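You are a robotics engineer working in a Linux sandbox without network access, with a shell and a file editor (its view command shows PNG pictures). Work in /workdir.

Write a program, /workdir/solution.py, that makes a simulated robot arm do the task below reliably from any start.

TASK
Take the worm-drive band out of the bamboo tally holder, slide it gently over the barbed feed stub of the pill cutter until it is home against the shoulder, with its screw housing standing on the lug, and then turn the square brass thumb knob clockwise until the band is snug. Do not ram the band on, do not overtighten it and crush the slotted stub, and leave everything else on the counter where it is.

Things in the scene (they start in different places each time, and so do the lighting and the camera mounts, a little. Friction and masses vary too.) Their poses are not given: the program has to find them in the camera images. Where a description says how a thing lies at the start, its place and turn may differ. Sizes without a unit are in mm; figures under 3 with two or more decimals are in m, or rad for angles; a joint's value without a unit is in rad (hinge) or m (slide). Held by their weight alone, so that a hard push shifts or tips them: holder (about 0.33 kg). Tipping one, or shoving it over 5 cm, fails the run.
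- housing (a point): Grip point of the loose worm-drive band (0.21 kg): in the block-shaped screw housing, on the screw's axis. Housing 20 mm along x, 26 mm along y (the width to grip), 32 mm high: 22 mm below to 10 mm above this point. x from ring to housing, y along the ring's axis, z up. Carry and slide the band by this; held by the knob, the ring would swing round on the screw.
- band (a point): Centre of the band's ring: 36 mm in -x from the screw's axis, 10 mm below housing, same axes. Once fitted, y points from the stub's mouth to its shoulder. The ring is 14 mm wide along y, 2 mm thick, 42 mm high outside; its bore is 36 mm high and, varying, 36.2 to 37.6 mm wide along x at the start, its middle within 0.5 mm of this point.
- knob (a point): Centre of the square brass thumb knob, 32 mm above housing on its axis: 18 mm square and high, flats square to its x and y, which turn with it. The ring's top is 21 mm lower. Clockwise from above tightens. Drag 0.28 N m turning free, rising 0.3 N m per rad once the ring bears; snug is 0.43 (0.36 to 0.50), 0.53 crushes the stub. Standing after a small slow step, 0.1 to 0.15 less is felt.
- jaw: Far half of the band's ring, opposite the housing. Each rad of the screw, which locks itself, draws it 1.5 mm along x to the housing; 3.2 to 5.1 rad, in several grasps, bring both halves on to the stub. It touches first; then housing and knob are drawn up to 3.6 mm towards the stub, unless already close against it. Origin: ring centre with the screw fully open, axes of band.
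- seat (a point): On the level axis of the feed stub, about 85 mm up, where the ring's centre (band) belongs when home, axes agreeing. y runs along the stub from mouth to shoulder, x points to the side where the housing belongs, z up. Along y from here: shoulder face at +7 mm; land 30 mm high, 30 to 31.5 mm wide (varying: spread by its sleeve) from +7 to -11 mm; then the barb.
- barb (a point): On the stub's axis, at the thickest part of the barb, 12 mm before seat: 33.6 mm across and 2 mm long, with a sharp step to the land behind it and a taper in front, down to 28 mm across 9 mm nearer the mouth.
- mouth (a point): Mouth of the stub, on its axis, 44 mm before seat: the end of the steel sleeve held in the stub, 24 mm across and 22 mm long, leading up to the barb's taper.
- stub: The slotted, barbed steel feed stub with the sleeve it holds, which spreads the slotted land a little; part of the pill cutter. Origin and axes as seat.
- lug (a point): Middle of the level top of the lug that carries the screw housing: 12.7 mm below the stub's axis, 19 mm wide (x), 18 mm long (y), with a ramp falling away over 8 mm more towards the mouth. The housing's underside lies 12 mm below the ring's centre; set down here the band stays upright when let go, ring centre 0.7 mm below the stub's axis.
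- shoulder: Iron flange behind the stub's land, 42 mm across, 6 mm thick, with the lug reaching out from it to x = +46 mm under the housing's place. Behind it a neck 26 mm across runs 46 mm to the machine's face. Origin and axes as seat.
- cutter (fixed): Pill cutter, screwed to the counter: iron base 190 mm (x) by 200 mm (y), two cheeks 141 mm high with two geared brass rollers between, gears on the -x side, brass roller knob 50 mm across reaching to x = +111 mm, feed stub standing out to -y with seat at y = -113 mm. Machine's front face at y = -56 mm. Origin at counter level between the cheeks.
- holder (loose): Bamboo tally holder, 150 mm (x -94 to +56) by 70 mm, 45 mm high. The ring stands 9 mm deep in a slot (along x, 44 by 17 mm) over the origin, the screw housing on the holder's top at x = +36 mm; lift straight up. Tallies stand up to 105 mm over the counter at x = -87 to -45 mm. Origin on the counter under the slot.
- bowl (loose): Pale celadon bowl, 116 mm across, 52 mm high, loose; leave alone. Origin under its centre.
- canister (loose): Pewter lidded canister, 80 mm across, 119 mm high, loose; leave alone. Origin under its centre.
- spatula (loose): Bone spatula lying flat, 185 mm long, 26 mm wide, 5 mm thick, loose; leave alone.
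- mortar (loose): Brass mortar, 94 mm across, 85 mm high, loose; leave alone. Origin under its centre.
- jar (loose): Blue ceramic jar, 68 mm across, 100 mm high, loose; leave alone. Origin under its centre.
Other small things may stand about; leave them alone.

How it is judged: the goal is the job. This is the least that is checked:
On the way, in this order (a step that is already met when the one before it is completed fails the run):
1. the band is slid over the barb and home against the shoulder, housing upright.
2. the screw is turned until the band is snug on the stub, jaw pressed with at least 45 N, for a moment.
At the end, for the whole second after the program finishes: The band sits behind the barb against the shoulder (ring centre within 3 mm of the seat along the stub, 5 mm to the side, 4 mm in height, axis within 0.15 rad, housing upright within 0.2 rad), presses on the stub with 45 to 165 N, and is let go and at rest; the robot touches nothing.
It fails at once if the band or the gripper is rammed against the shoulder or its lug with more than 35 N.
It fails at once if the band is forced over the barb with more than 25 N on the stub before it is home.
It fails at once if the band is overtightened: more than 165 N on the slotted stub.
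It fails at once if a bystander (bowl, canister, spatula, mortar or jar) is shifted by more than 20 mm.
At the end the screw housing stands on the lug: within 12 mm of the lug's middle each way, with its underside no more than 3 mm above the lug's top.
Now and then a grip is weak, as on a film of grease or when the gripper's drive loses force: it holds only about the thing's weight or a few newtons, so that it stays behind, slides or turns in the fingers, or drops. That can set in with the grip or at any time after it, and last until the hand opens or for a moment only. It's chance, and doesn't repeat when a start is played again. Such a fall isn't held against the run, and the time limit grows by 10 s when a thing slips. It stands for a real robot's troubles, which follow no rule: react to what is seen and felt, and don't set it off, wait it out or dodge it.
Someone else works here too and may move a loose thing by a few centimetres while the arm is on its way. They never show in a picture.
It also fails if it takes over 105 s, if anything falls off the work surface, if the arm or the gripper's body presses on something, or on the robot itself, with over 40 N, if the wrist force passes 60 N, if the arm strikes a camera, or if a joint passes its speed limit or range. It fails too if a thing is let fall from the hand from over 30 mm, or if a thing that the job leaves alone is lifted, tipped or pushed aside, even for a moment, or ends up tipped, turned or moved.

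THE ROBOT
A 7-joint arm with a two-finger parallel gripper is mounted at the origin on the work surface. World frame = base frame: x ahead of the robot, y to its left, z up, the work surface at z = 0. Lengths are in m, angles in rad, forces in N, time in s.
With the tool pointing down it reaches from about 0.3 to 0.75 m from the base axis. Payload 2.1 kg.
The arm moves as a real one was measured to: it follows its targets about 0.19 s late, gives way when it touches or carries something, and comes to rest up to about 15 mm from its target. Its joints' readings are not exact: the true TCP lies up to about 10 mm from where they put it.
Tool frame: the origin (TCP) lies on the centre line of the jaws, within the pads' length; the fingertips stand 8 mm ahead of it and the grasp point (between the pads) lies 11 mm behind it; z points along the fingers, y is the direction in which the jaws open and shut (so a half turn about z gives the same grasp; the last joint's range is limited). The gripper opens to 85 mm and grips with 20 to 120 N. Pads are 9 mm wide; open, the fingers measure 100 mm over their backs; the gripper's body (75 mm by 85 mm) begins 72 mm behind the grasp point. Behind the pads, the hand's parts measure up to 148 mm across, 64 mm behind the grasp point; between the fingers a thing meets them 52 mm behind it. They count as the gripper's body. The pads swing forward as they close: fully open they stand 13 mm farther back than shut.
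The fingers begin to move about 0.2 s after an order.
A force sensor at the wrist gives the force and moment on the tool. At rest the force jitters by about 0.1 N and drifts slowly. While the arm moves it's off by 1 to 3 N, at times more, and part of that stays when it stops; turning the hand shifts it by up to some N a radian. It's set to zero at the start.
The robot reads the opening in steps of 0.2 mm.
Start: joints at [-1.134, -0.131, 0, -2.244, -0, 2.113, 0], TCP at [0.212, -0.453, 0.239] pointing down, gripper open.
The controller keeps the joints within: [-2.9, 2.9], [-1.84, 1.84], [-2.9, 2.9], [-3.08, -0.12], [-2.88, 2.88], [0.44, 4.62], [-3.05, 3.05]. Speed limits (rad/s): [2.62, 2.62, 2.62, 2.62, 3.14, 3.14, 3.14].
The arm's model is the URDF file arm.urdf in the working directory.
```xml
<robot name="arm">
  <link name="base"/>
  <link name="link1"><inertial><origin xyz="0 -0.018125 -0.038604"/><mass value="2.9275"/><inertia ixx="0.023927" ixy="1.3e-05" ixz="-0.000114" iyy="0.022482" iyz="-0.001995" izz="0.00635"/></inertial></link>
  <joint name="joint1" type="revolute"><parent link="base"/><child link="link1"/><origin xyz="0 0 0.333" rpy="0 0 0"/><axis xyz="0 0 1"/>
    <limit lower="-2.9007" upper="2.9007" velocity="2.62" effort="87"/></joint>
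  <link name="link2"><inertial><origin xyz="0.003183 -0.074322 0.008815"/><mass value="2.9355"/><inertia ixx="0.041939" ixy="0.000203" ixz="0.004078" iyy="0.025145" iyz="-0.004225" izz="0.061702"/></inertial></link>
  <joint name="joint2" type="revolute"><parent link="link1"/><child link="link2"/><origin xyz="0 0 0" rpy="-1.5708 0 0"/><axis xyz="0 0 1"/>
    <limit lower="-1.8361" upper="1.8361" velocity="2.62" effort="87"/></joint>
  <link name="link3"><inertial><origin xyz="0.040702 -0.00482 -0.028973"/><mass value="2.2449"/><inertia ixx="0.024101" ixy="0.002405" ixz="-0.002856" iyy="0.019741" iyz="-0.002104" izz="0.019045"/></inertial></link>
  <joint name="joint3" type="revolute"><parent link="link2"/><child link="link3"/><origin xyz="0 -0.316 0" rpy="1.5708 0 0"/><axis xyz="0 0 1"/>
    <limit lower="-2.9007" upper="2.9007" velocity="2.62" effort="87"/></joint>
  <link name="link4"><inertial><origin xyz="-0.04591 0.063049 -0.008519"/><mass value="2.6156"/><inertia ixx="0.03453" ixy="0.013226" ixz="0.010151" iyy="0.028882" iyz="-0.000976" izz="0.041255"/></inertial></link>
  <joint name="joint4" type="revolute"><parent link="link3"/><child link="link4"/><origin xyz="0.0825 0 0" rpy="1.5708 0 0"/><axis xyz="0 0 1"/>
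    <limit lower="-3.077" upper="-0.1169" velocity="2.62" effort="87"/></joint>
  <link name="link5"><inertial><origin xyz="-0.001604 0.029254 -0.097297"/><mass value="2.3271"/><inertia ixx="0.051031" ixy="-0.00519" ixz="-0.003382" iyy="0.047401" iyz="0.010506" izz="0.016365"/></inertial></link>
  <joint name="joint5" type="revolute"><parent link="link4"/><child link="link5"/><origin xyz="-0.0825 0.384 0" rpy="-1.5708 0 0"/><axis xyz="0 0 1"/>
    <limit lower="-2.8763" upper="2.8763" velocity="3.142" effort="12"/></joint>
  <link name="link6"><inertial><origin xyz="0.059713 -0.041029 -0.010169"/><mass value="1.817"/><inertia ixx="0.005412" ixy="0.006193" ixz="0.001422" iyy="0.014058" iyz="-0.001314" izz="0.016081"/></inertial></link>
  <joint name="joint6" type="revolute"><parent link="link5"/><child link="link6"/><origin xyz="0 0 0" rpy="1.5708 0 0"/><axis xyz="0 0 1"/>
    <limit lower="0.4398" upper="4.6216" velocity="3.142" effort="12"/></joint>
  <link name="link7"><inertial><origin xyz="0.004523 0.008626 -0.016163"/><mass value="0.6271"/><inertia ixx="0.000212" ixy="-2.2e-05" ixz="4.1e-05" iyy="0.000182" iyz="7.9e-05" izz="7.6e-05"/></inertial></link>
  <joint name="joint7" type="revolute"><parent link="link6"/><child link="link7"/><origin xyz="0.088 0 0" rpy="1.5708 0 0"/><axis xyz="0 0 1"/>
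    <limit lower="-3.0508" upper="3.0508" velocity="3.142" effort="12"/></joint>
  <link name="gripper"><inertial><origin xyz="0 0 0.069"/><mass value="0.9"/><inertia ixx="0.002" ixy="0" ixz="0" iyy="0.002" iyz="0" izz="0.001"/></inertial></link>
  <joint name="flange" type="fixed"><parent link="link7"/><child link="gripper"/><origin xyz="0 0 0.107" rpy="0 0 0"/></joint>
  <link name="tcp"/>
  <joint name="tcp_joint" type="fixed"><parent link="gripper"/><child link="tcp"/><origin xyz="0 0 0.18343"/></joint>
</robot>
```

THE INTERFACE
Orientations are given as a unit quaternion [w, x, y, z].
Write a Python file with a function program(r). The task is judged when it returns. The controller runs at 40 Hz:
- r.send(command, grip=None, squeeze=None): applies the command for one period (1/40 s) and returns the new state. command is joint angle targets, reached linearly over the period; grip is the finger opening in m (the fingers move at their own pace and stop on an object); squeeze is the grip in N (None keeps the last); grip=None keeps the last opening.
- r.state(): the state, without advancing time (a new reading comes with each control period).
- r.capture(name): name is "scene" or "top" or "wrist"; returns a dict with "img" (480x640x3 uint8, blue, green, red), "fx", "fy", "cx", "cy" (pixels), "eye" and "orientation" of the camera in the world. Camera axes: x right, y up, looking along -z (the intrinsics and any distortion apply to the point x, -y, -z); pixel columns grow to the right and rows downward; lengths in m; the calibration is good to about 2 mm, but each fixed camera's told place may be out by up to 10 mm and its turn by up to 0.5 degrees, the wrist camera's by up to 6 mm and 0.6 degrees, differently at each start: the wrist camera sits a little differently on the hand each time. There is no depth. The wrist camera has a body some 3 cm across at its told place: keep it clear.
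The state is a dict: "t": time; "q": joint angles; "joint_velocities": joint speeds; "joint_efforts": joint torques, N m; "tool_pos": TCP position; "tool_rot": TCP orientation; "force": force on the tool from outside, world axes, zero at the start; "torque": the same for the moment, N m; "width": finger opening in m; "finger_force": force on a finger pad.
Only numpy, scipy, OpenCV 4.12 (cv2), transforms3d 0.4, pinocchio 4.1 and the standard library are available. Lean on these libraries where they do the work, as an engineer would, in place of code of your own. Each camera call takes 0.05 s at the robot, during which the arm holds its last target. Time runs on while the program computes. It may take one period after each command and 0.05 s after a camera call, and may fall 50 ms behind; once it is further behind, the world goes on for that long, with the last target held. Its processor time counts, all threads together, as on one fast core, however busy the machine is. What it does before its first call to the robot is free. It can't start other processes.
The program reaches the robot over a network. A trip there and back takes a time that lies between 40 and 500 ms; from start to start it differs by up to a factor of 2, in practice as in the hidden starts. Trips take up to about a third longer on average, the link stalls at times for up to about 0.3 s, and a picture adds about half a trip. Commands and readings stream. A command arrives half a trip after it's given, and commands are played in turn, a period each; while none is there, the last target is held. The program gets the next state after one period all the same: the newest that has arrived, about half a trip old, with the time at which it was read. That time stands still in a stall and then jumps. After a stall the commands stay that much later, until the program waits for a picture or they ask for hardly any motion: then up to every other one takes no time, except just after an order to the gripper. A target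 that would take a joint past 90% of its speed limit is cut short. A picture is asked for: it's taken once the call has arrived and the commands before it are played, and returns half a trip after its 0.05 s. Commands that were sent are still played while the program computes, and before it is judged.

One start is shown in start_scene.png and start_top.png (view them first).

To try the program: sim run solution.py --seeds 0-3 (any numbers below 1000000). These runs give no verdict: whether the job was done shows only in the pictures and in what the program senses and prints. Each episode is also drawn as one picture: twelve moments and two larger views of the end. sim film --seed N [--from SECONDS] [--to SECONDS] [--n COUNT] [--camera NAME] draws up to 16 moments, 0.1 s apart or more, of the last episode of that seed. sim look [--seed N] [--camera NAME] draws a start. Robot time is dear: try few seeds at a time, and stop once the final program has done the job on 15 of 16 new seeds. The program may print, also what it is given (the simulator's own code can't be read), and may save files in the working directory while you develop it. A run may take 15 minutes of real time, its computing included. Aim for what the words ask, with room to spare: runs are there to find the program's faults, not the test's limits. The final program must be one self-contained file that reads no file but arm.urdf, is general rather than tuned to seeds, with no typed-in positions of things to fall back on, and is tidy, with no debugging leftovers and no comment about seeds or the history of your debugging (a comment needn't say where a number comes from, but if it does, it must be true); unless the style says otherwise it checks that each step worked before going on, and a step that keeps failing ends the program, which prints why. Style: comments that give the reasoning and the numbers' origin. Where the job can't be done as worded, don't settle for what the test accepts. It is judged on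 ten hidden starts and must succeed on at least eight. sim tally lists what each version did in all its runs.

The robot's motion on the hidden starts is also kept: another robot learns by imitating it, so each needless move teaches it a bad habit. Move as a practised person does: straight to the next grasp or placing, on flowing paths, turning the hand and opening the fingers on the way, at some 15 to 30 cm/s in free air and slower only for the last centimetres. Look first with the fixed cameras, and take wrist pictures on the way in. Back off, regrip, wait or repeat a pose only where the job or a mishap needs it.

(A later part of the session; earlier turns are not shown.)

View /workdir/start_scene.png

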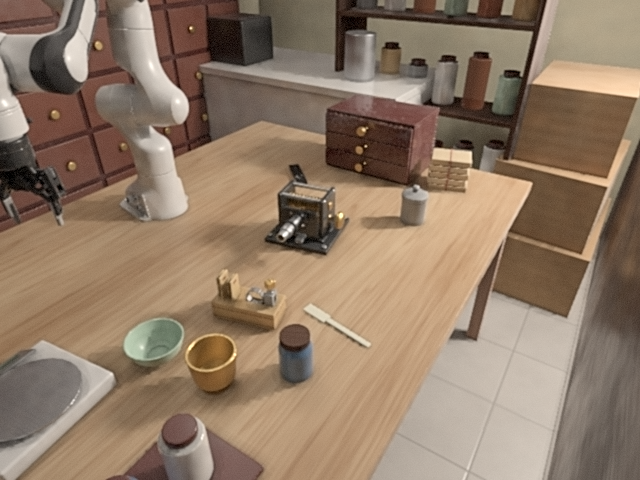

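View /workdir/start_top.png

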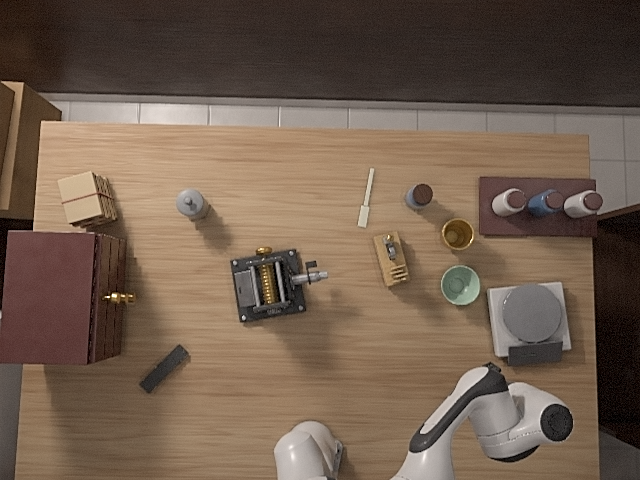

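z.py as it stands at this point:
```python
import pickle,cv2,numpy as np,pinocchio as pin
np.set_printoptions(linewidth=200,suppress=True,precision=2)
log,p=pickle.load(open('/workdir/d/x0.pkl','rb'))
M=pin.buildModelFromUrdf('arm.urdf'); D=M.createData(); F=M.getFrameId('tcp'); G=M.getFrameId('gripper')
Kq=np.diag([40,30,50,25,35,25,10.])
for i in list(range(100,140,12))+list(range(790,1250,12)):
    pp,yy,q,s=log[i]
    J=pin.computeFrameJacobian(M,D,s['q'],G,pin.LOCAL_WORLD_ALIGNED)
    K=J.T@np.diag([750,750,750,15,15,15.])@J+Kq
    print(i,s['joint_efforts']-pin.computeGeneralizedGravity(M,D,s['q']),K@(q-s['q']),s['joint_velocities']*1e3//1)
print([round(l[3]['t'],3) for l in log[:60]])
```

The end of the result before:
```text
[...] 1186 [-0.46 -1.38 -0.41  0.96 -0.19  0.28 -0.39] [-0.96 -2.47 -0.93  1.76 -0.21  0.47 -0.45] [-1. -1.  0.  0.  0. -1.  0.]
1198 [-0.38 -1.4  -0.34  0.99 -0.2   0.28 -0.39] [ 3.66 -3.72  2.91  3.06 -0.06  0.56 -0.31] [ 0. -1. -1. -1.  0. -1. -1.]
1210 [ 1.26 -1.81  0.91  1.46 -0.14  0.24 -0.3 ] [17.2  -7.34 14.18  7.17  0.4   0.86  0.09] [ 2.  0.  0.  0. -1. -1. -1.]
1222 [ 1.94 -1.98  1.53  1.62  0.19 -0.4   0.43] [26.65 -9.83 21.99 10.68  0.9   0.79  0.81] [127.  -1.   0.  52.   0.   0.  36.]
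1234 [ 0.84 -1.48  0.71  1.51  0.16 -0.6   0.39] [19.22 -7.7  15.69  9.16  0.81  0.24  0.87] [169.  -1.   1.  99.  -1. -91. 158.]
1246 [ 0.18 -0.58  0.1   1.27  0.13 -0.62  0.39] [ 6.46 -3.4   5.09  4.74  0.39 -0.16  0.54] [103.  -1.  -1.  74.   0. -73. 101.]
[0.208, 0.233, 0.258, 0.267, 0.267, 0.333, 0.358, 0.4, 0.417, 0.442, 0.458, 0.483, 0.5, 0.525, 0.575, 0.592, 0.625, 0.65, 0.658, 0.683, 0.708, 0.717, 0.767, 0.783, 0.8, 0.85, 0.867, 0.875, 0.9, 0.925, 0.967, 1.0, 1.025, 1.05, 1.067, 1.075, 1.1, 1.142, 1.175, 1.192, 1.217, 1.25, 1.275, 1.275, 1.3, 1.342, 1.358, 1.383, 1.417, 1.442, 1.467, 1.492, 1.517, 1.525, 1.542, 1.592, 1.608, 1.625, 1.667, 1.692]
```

```bash
cd /workdir; cat > z.py <<'E'
import pickle,cv2,numpy as np,pinocchio as pin
np.set_printoptions(linewidth=200,suppress=True,precision=3)
log,p=pickle.load(open('/workdir/d/x0.pkl','rb'))
M=pin.buildModelFromUrdf('arm.urdf'); D=M.createData(); F=M.getFrameId('tcp'); G=M.getFrameId('gripper')
for fr,off in ((G,0),(G,.05),(G,.1),(F,0)):
  A=[];b=[]
  for i in range(25,len(log)):
    pp,yy,q,s=log[i]
    if np.abs(log[i-22][2]-q).max()>1e-5 or np.abs(s['joint_velocities']).max()>.004: continue
    J=pin.computeFrameJacobian(M,D,s['q'],fr,pin.LOCAL_WORLD_ALIGNED); e=q-s['q']
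    J[:3]+=np.cross(J[3:].T,[0,0,-off]).T
    A.append(np.c_[J[:3].T@J[:3]@e,J[3:].T@J[3:]@e,np.diag(e),np.eye(7)]); b.append(s['joint_efforts']-pin.computeGeneralizedGravity(M,D,s['q']))
  A=np.vstack(A);b=np.concatenate(b); x=np.linalg.lstsq(A,b,rcond=None)[0]; print(x,(A@x-b).reshape(-1,7).std(0))
T=np.array([l[3]['joint_efforts']-pin.computeGeneralizedGravity(M,D,l[3]['q']) for l in log]); V=np.array([l[3]['joint_velocities'] for l in log])
for j in range(7):
    print(j,[ (round(float(np.median(T[m,j])),2) if (m:=(V[:,j]>a)&(V[:,j]<b)).any() else None) for a,b in ((-2,-.3),(-.3,-.1),(-.1,-.03),(-.03,-.005),(.005,.03),(.03,.1),(.1,.3),(.3,2))])
E
python3 z.py
```

```text
[ 404.161   14.574   39.104   29.866   55.195   24.537 1014.948   25.422   10.286    0.011    0.085    0.08    -0.042    0.01    -0.033    0.052] [0.015 0.008 0.017 0.009 0.008 0.006 0.006]
[390.084  13.676  40.39   34.703  54.746  25.858 414.462  26.526  11.079   0.021   0.094   0.095  -0.084   0.002  -0.062   0.051] [0.02  0.01  0.019 0.017 0.02  0.015 0.007]
[374.904  12.672  41.693  37.393  54.297  28.261 -88.499  26.526  11.966   0.031   0.104   0.109  -0.133  -0.005  -0.099   0.05 ] [0.031 0.018 0.025 0.036 0.038 0.029 0.007]
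[ 346.225   10.806   43.931   38.111   53.496   34.064 -785.041   24.527   13.594    0.049    0.11     0.137   -0.22    -0.013   -0.17     0.049] [0.053 0.047 0.039 0.072 0.065 0.053 0.01 ]
0 [None, None, -0.47, -0.4, 0.87, 0.15, 0.94, 1.02]
1 [None, -2.16, -2.01, -2.35, -0.19, -0.27, 0.13, -0.12]
2 [None, None, None, -0.68, 1.67, None, None, None]
3 [None, -0.37, -0.24, -0.27, 1.46, 1.44, 1.35, 1.32]
4 [None, None, None, None, None, None, None, None]
5 [-0.6, -0.62, -0.61, -0.6, 0.58, 0.59, 0.56, 0.55]
6 [-0.48, -0.4, -0.44, -0.4, 0.39, 0.39, 0.39, 0.46]
```

```bash
cd /workdir; cat > z.py <<'E'
import pickle,cv2,numpy as np,sys
log,p=pickle.load(open('/workdir/d/x0.pkl','rb'))
def big(i,x0,y0,w,h,k):
    im=cv2.resize(p[i]['img'][y0:y0+h,x0:x0+w],None,fx=k,fy=k,interpolation=cv2.INTER_CUBIC)
    im=(255*(im/255.)**.7).astype(np.uint8)
    for x in range((x0+19)//20*20,x0+w,20):
        X=int((x-x0+.5)*k); cv2.line(im,(X,0),(X,8),(255,0,0)); cv2.putText(im,str(x),(X-12,20),0,.4,(255,0,0))
    for y in range((y0+19)//20*20,y0+h,20):
        Y=int((y-y0+.5)*k); cv2.line(im,(0,Y),(8,Y),(255,0,0)); cv2.putText(im,str(y),(10,Y+4),0,.4,(255,0,0))
    return im
cv2.imwrite('m1.png',big(0,0,300,640,180,3))
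cv2.imwrite('m2.png',np.hstack([big(8,160,0,320,400,3),big(10,180,80,320,400,3)]))
E
python3 z.py
```

View /workdir/m1.png

View /workdir/m2.png

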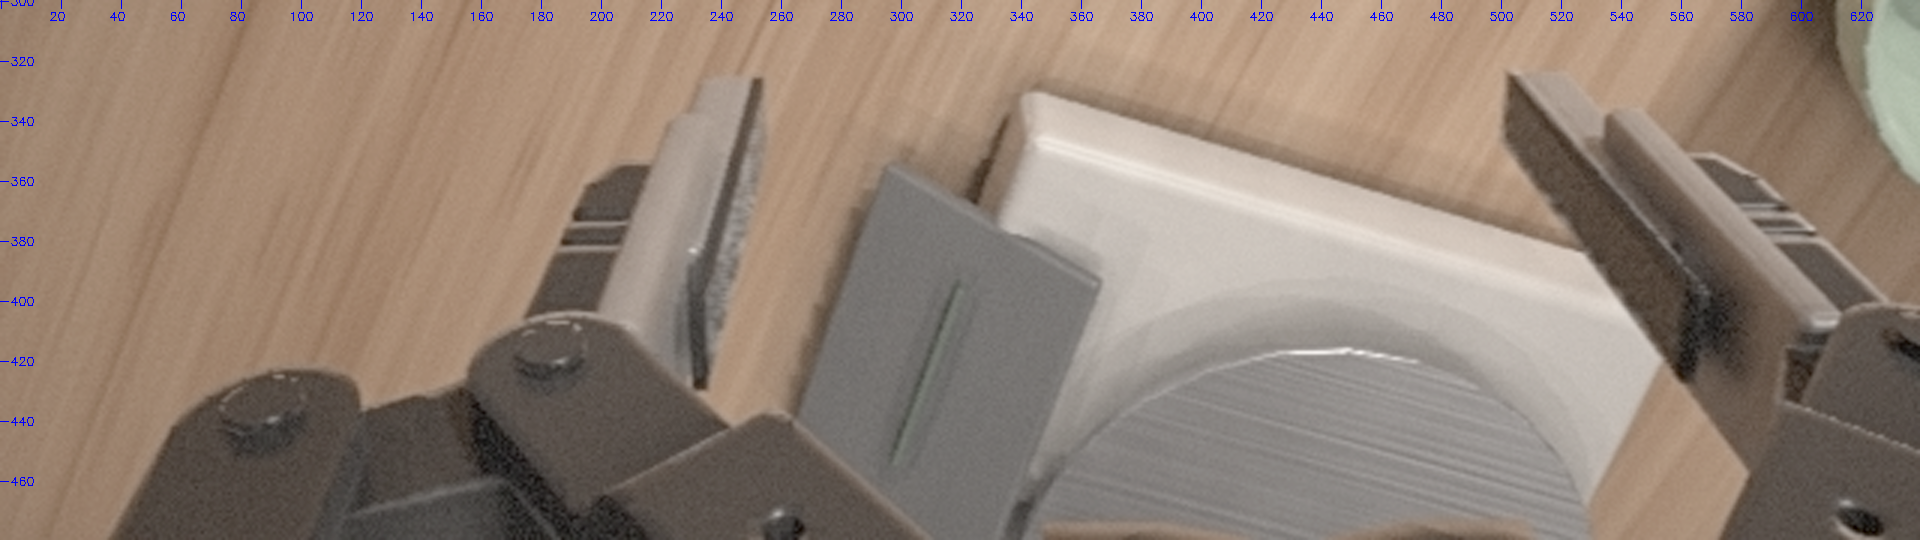

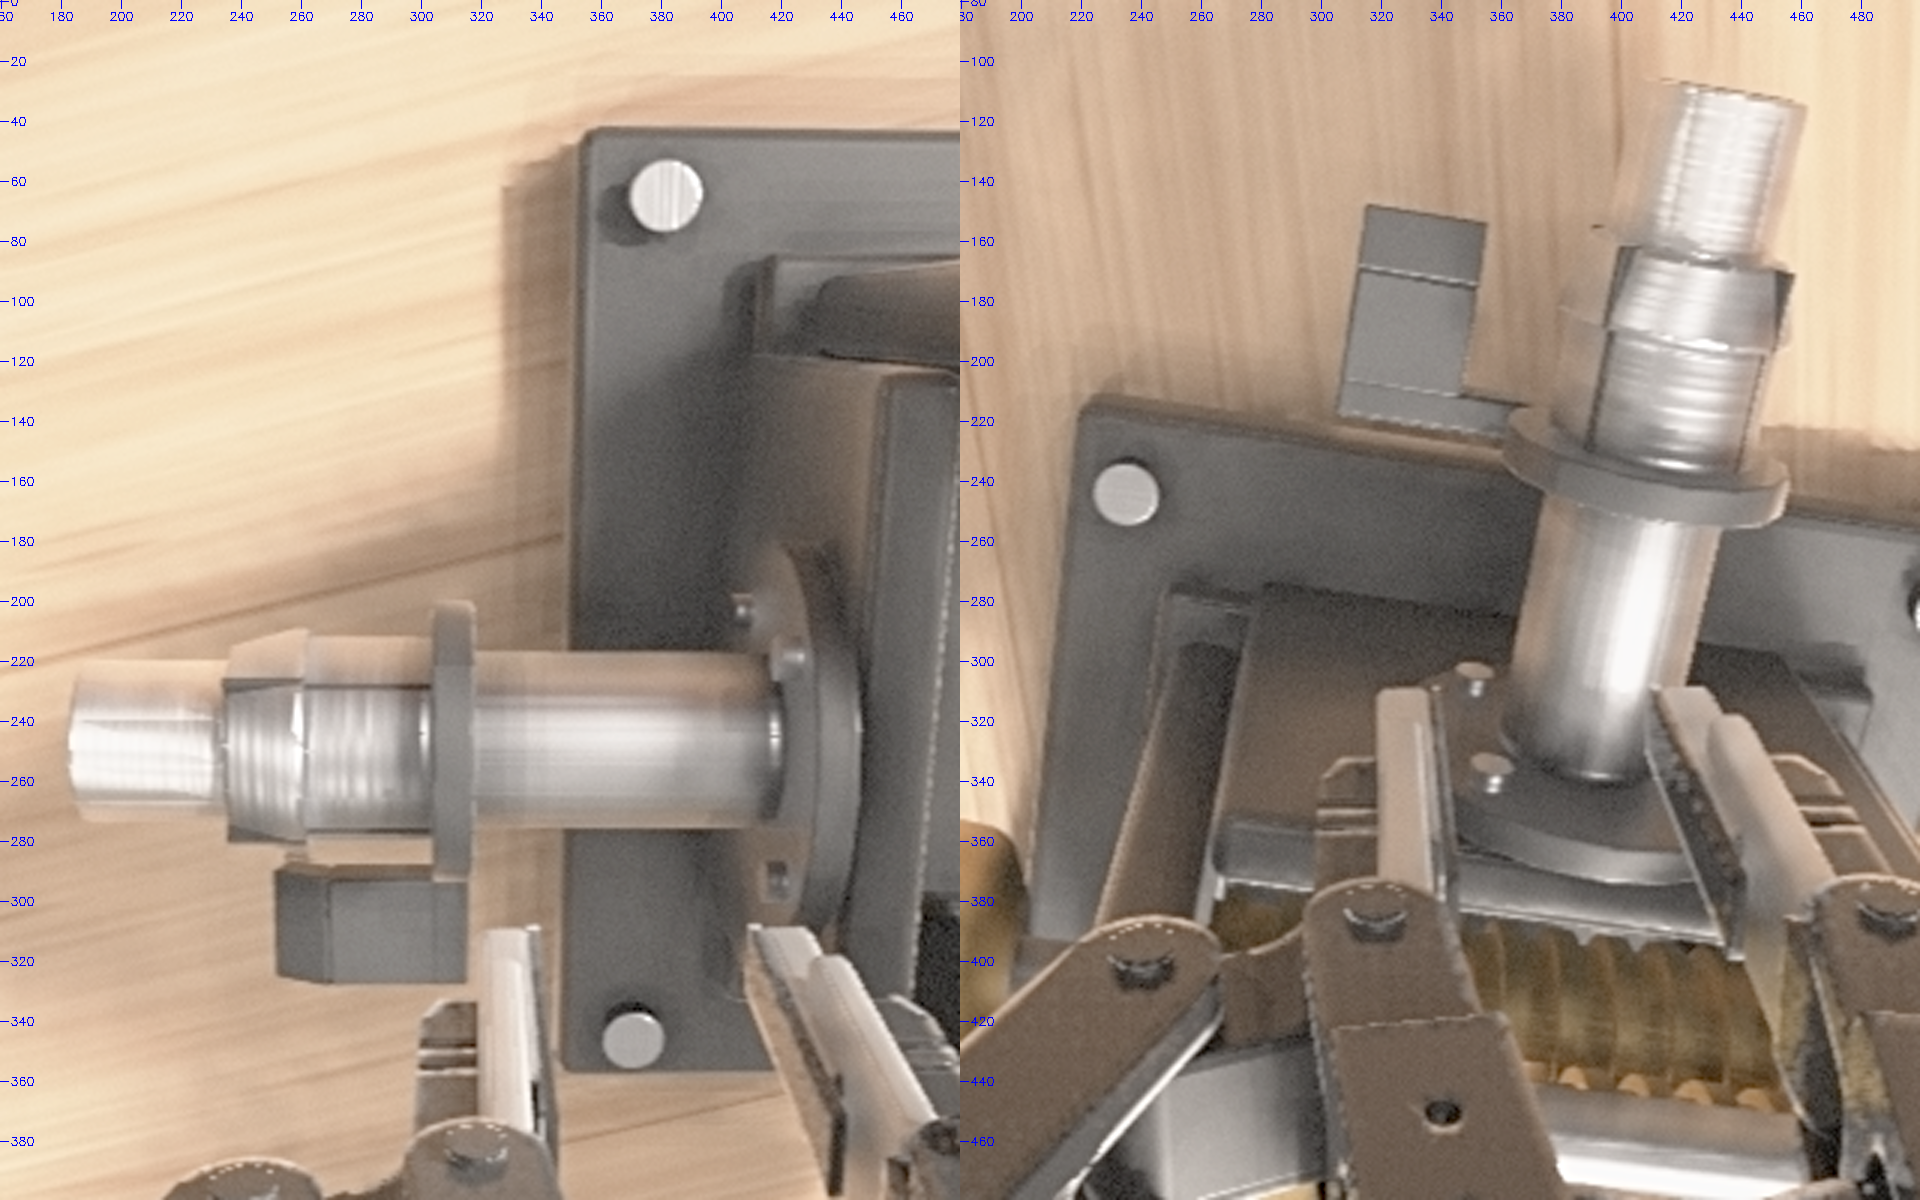

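```bash
cd /workdir; cat > vis.py <<'E'
import cv2
import numpy as np
import pinocchio as pin
from scipy.spatial import ConvexHull
from transforms3d.quaternions import quat2mat

MM = 1e-3
SE3 = pin.SE3

def pose(xyz=(0, 0, 0), yaw=0.0):
    return SE3(pin.utils.rotate("z", float(yaw)), np.array(xyz, float))

def apply(T, points):
    return points @ T.rotation.T + T.translation

def yaw_of(T):
    return np.arctan2(T.rotation[1, 0], T.rotation[0, 0])

def nudged(T, d):
    return T * SE3(pin.exp3(np.array(d[3:6], float)), np.array(d[:3], float))

class Solid:
    def __init__(self, corners_mm, drawn=True):
        v = np.array(corners_mm, float) * MM
        hull = ConvexHull(v)
        self.planes = np.unique(hull.equations.round(6), axis=0)
        self.corners = v
        rows = []
        for f, (tri, others) in enumerate(zip(hull.simplices, hull.neighbors)):
            for k, g in enumerate(others):
                n, m = hull.equations[f, :3], hull.equations[g, :3]
                if drawn and f < g and n @ m < 0.9999:
                    rows.append([v[tri[k - 1]], v[tri[k - 2]], n, m])
        self.edges = np.array(rows).reshape(-1, 4, 3)
        self.centre = v.mean(0); self.radius=np.linalg.norm(v-self.centre,axis=1).max()

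    def hides(self, points, eye):
        ray = eye - points
        rate = ray @ self.planes[:, :3].T
        gap = -(points @ self.planes[:, :3].T + self.planes[:, 3])
        t = gap / np.where(np.abs(rate) < 1e-9, 1e-9, rate)
        enter = np.where(rate < 0, t, -np.inf).max(1)
        leave = np.where(rate >= 0, t, np.inf).min(1)
        return leave > np.maximum(enter, 0) + 2e-3

def box(x0, x1, y0, y1, z0, z1, drawn=True):
    return Solid([(x, y, z) for x in (x0, x1) for y in (y0, y1) for z in (z0, z1)], drawn)

def lathe(*rings, drawn=True, n=24):
    a = np.arange(n) * 2 * np.pi / n
    return Solid([(r * np.cos(t), y, r * np.sin(t)) for y, r in rings for t in a], drawn)

def disc(x, y, r, z0, z1, n=12, drawn=True):
    a = np.arange(n) * 2 * np.pi / n
    return Solid([(x + r * np.cos(t), y + r * np.sin(t), z) for z in (z0, z1) for t in a], drawn)

class View:
    def __init__(self, shot):
        self.img = shot["img"]
        self.f = shot["fx"]
        self.c = np.array([shot["cx"], shot["cy"]])
        self.T = SE3(quat2mat(shot["orientation"]) @ np.diag([1.0, -1, -1]), np.array(shot["eye"], float))
        lab = cv2.cvtColor(self.img.astype(np.float32) / 255, cv2.COLOR_BGR2Lab)
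        self.lab = cv2.GaussianBlur(lab, (0, 0), 0.8) * np.float32([1, 2, 2])
        self.k1=0

    def project(self, points):
        p = apply(self.T.inverse(), points)
        x= p[..., :2] / p[..., 2:]
        return x*(1+self.k1*(x*x).sum(-1,keepdims=True)) * self.f + self.c

    def sample(self, uv):
        uv = uv.astype(np.float32)
        flat = uv.reshape(len(uv), -1, 2)
        return cv2.remap(self.lab, flat, None, cv2.INTER_LINEAR, borderMode=cv2.BORDER_REPLICATE).reshape(*uv.shape[:-1], 3)

def outline(view, solids, T, others=(), piece_px=12):
    eye = T.actInv(view.T.translation)
    a, b, n, m = np.concatenate([s.edges for s in solids]).transpose(1, 0, 2)
    front = [((eye - a) * k).sum(1) > 0 for k in (n, m)]
    keep = (front[0] != front[1]) | (front[0] & ((n * m).sum(1) < 0.7))
    a, b = a[keep], b[keep]
    px = np.linalg.norm(view.project(apply(T, a)) - view.project(apply(T, b)), axis=1)
    count = np.where(px > 3, np.clip(np.round(px / piece_px), 1, 40), 0).astype(int)
    i = np.repeat(np.arange(len(a)), count)
    k = np.concatenate([np.arange(c) for c in count])
    u = (k[:, None] + [0.15, 0.85]) / count[i, None]
    pieces = a[i, None] + (b - a)[i, None] * u[..., None]
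    uv = view.project(apply(T, pieces))
    pieces = pieces[((uv > 4) & (uv < [635, 475])).all((1, 2))]
    for group, G in [(solids, T), *others]:
        for s in group:
            hidden = s.hides(apply(G.inverse() * T, pieces.reshape(-1, 3)), G.actInv(view.T.translation))
            pieces = pieces[~hidden.reshape(-1, 2).any(1)]
    return pieces

def match(view, pieces, reach):
    uv = view.project(pieces)
    along = uv[:, 1] - uv[:, 0]
    normal = along[:, ::-1] * [1, -1] / np.linalg.norm(along, axis=1, keepdims=True)
    s = np.arange(-reach - 1, reach + 1.25, 0.5)
    line = uv[:, :1] + along[:, None] * np.linspace(0, 1, 4)[:, None]
    profile = view.sample(line[:, :, None] + normal[:, None, None] * s[:, None]).mean(1)
    slope = np.linalg.norm(profile[:, 2:] - profile[:, :-2], axis=2)
    left, mid, right, s = slope[:, :-2], slope[:, 1:-1], slope[:, 2:], s[2:-2]
    strength = mid**2 / (mid**2 + 9) * ((mid >= left) & (mid > right))
    best = (strength * np.sqrt(np.minimum(mid,12)) * np.exp(-(s / reach) ** 2)).argmax(1)
    l, c, r, w = (x[np.arange(len(uv)), best] for x in (left, mid, right, strength))
    shift = s[best] + 0.25 * np.clip((r - l) / np.maximum(2 * c - l - r, 1e-6), -1, 1)
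    return uv.mean(1) + normal * shift[:, None], normal, w
E
cat > dbg.py <<'E'
import cv2,numpy as np
def overlay(view,sets,k=3,crop=None):
    im=cv2.resize(view.img,None,fx=k,fy=k,interpolation=cv2.INTER_CUBIC)
    for P,col in zip(sets,[(255,0,0),(0,0,255),(0,200,0),(255,0,255)]*3):
        for a,b in ((view.project(P)+.5)*k-.5): cv2.line(im,tuple((a*8).astype(int).tolist()),tuple((b*8).astype(int).tolist()),col,1,cv2.LINE_AA,3)
    if crop: x,y,w,h=crop; im=im[y*k:(y+h)*k,x*k:(x+w)*k]
    return im
def grid(ims,n,f):
    ims=list(ims)
    while len(ims)%n: ims.append(ims[0]*0)
    cv2.imwrite(f,np.vstack([np.hstack(ims[i:i+n]) for i in range(0,len(ims),n)]))
E
cat > cal0.py <<'E'
from vis import *; from dbg import *
import pickle
from scipy.optimize import least_squares
np.set_printoptions(linewidth=200,suppress=True,precision=2)
log,p=pickle.load(open('/workdir/d/x0.pkl','rb'))
V=[View(c) for c in p]; T0=[v.T.copy() for v in V]
obs=dict(
 sA={6:(441,62.5),7:(525,45),8:(381.5,64.5),10:(508.5,283.5)},
 sB={6:(424,299),7:(501.5,359.5),8:(370.5,346),10:(235,244),9:None},
 slot={1:(295,267.5),2:(294.3,316.5),3:(314,236),4:(367.5,358.5),5:(295.3,329)},
 lugA={6:(338,273),7:(396.5,339),8:(251,324),10:(315,147.5),9:(438,264)},
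 h1={1:(226,45),2:(205,29),3:None,4:None,5:(201,25)},
 h2={1:(336,39.5),2:(346,21),3:(515,33),5:(350,16)},
 h3={1:(346.5,263.5),2:(358,301),3:(248,157),4:(410,260),5:(362,310)},
 h4={1:(249,269.5),2:(235,309),3:(305,269),5:(234,318)},
 )
obs={k:{i:u for i,u in o.items() if u} for k,o in obs.items()}
def res(x):
    for v,t in zip(V,T0): v.T=nudged(t,x[:6]); v.k1=x[6]
    return np.concatenate([V[i].project(x[7+3*j:10+3*j])-u for j,o in enumerate(obs.values()) for i,u in o.items()]+[x[:3]/.004*.5,x[3:6]/.007*.5])
x0=np.r_[np.zeros(7),np.tile([.55,0,.05],len(obs))]
s=least_squares(res,x0,x_scale=.01,loss='soft_l1'); print(s.x[:7]*1e3, s.fun)
for j,k in enumerate(obs): print(k,s.x[7+3*j:10+3*j]*1e3)
E
python3 cal0.py
```

```text
[-7.88 -0.09 -3.33 13.18 27.77  5.96 53.86] [  0.09  -1.72   0.19   0.79  -1.46  -0.29  -0.48   0.69   0.54  -0.72  -0.6    1.31  -0.79  -0.87  -0.33   1.18   2.4    2.59  -0.01   0.47   0.11  -2.59  -1.44  -0.35   0.2    0.22   1.94  -0.6
  -0.34  -0.31   3.86  -0.94  -4.    -0.19  34.29  37.73  -0.2    0.2   -0.17  -0.06   0.33  -0.1    3.52  -5.36  -1.02  -0.26  -0.05 114.64  -2.36   0.9   -0.39   2.53  -3.62  -0.03  46.38 110.24
   2.37  -0.82  -4.16  -1.24   4.29  -6.28   0.89   0.17   0.04 -93.84  -0.42   3.39  -0.98  -0.01  -0.42   0.94   1.98   0.43]
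sA [542.6  173.92  23.75]
sB [702.38 134.43  24.55]
slot [ 543.37 -123.76  113.14]
lugA [652.49  78.79  66.39]
h1 [ 413.67 -169.     29.45]
h2 [398.99 -89.29 -38.48]
h3 [567.57 -89.85  34.89]
h4 [ 537.34 -148.23  117.18]
```

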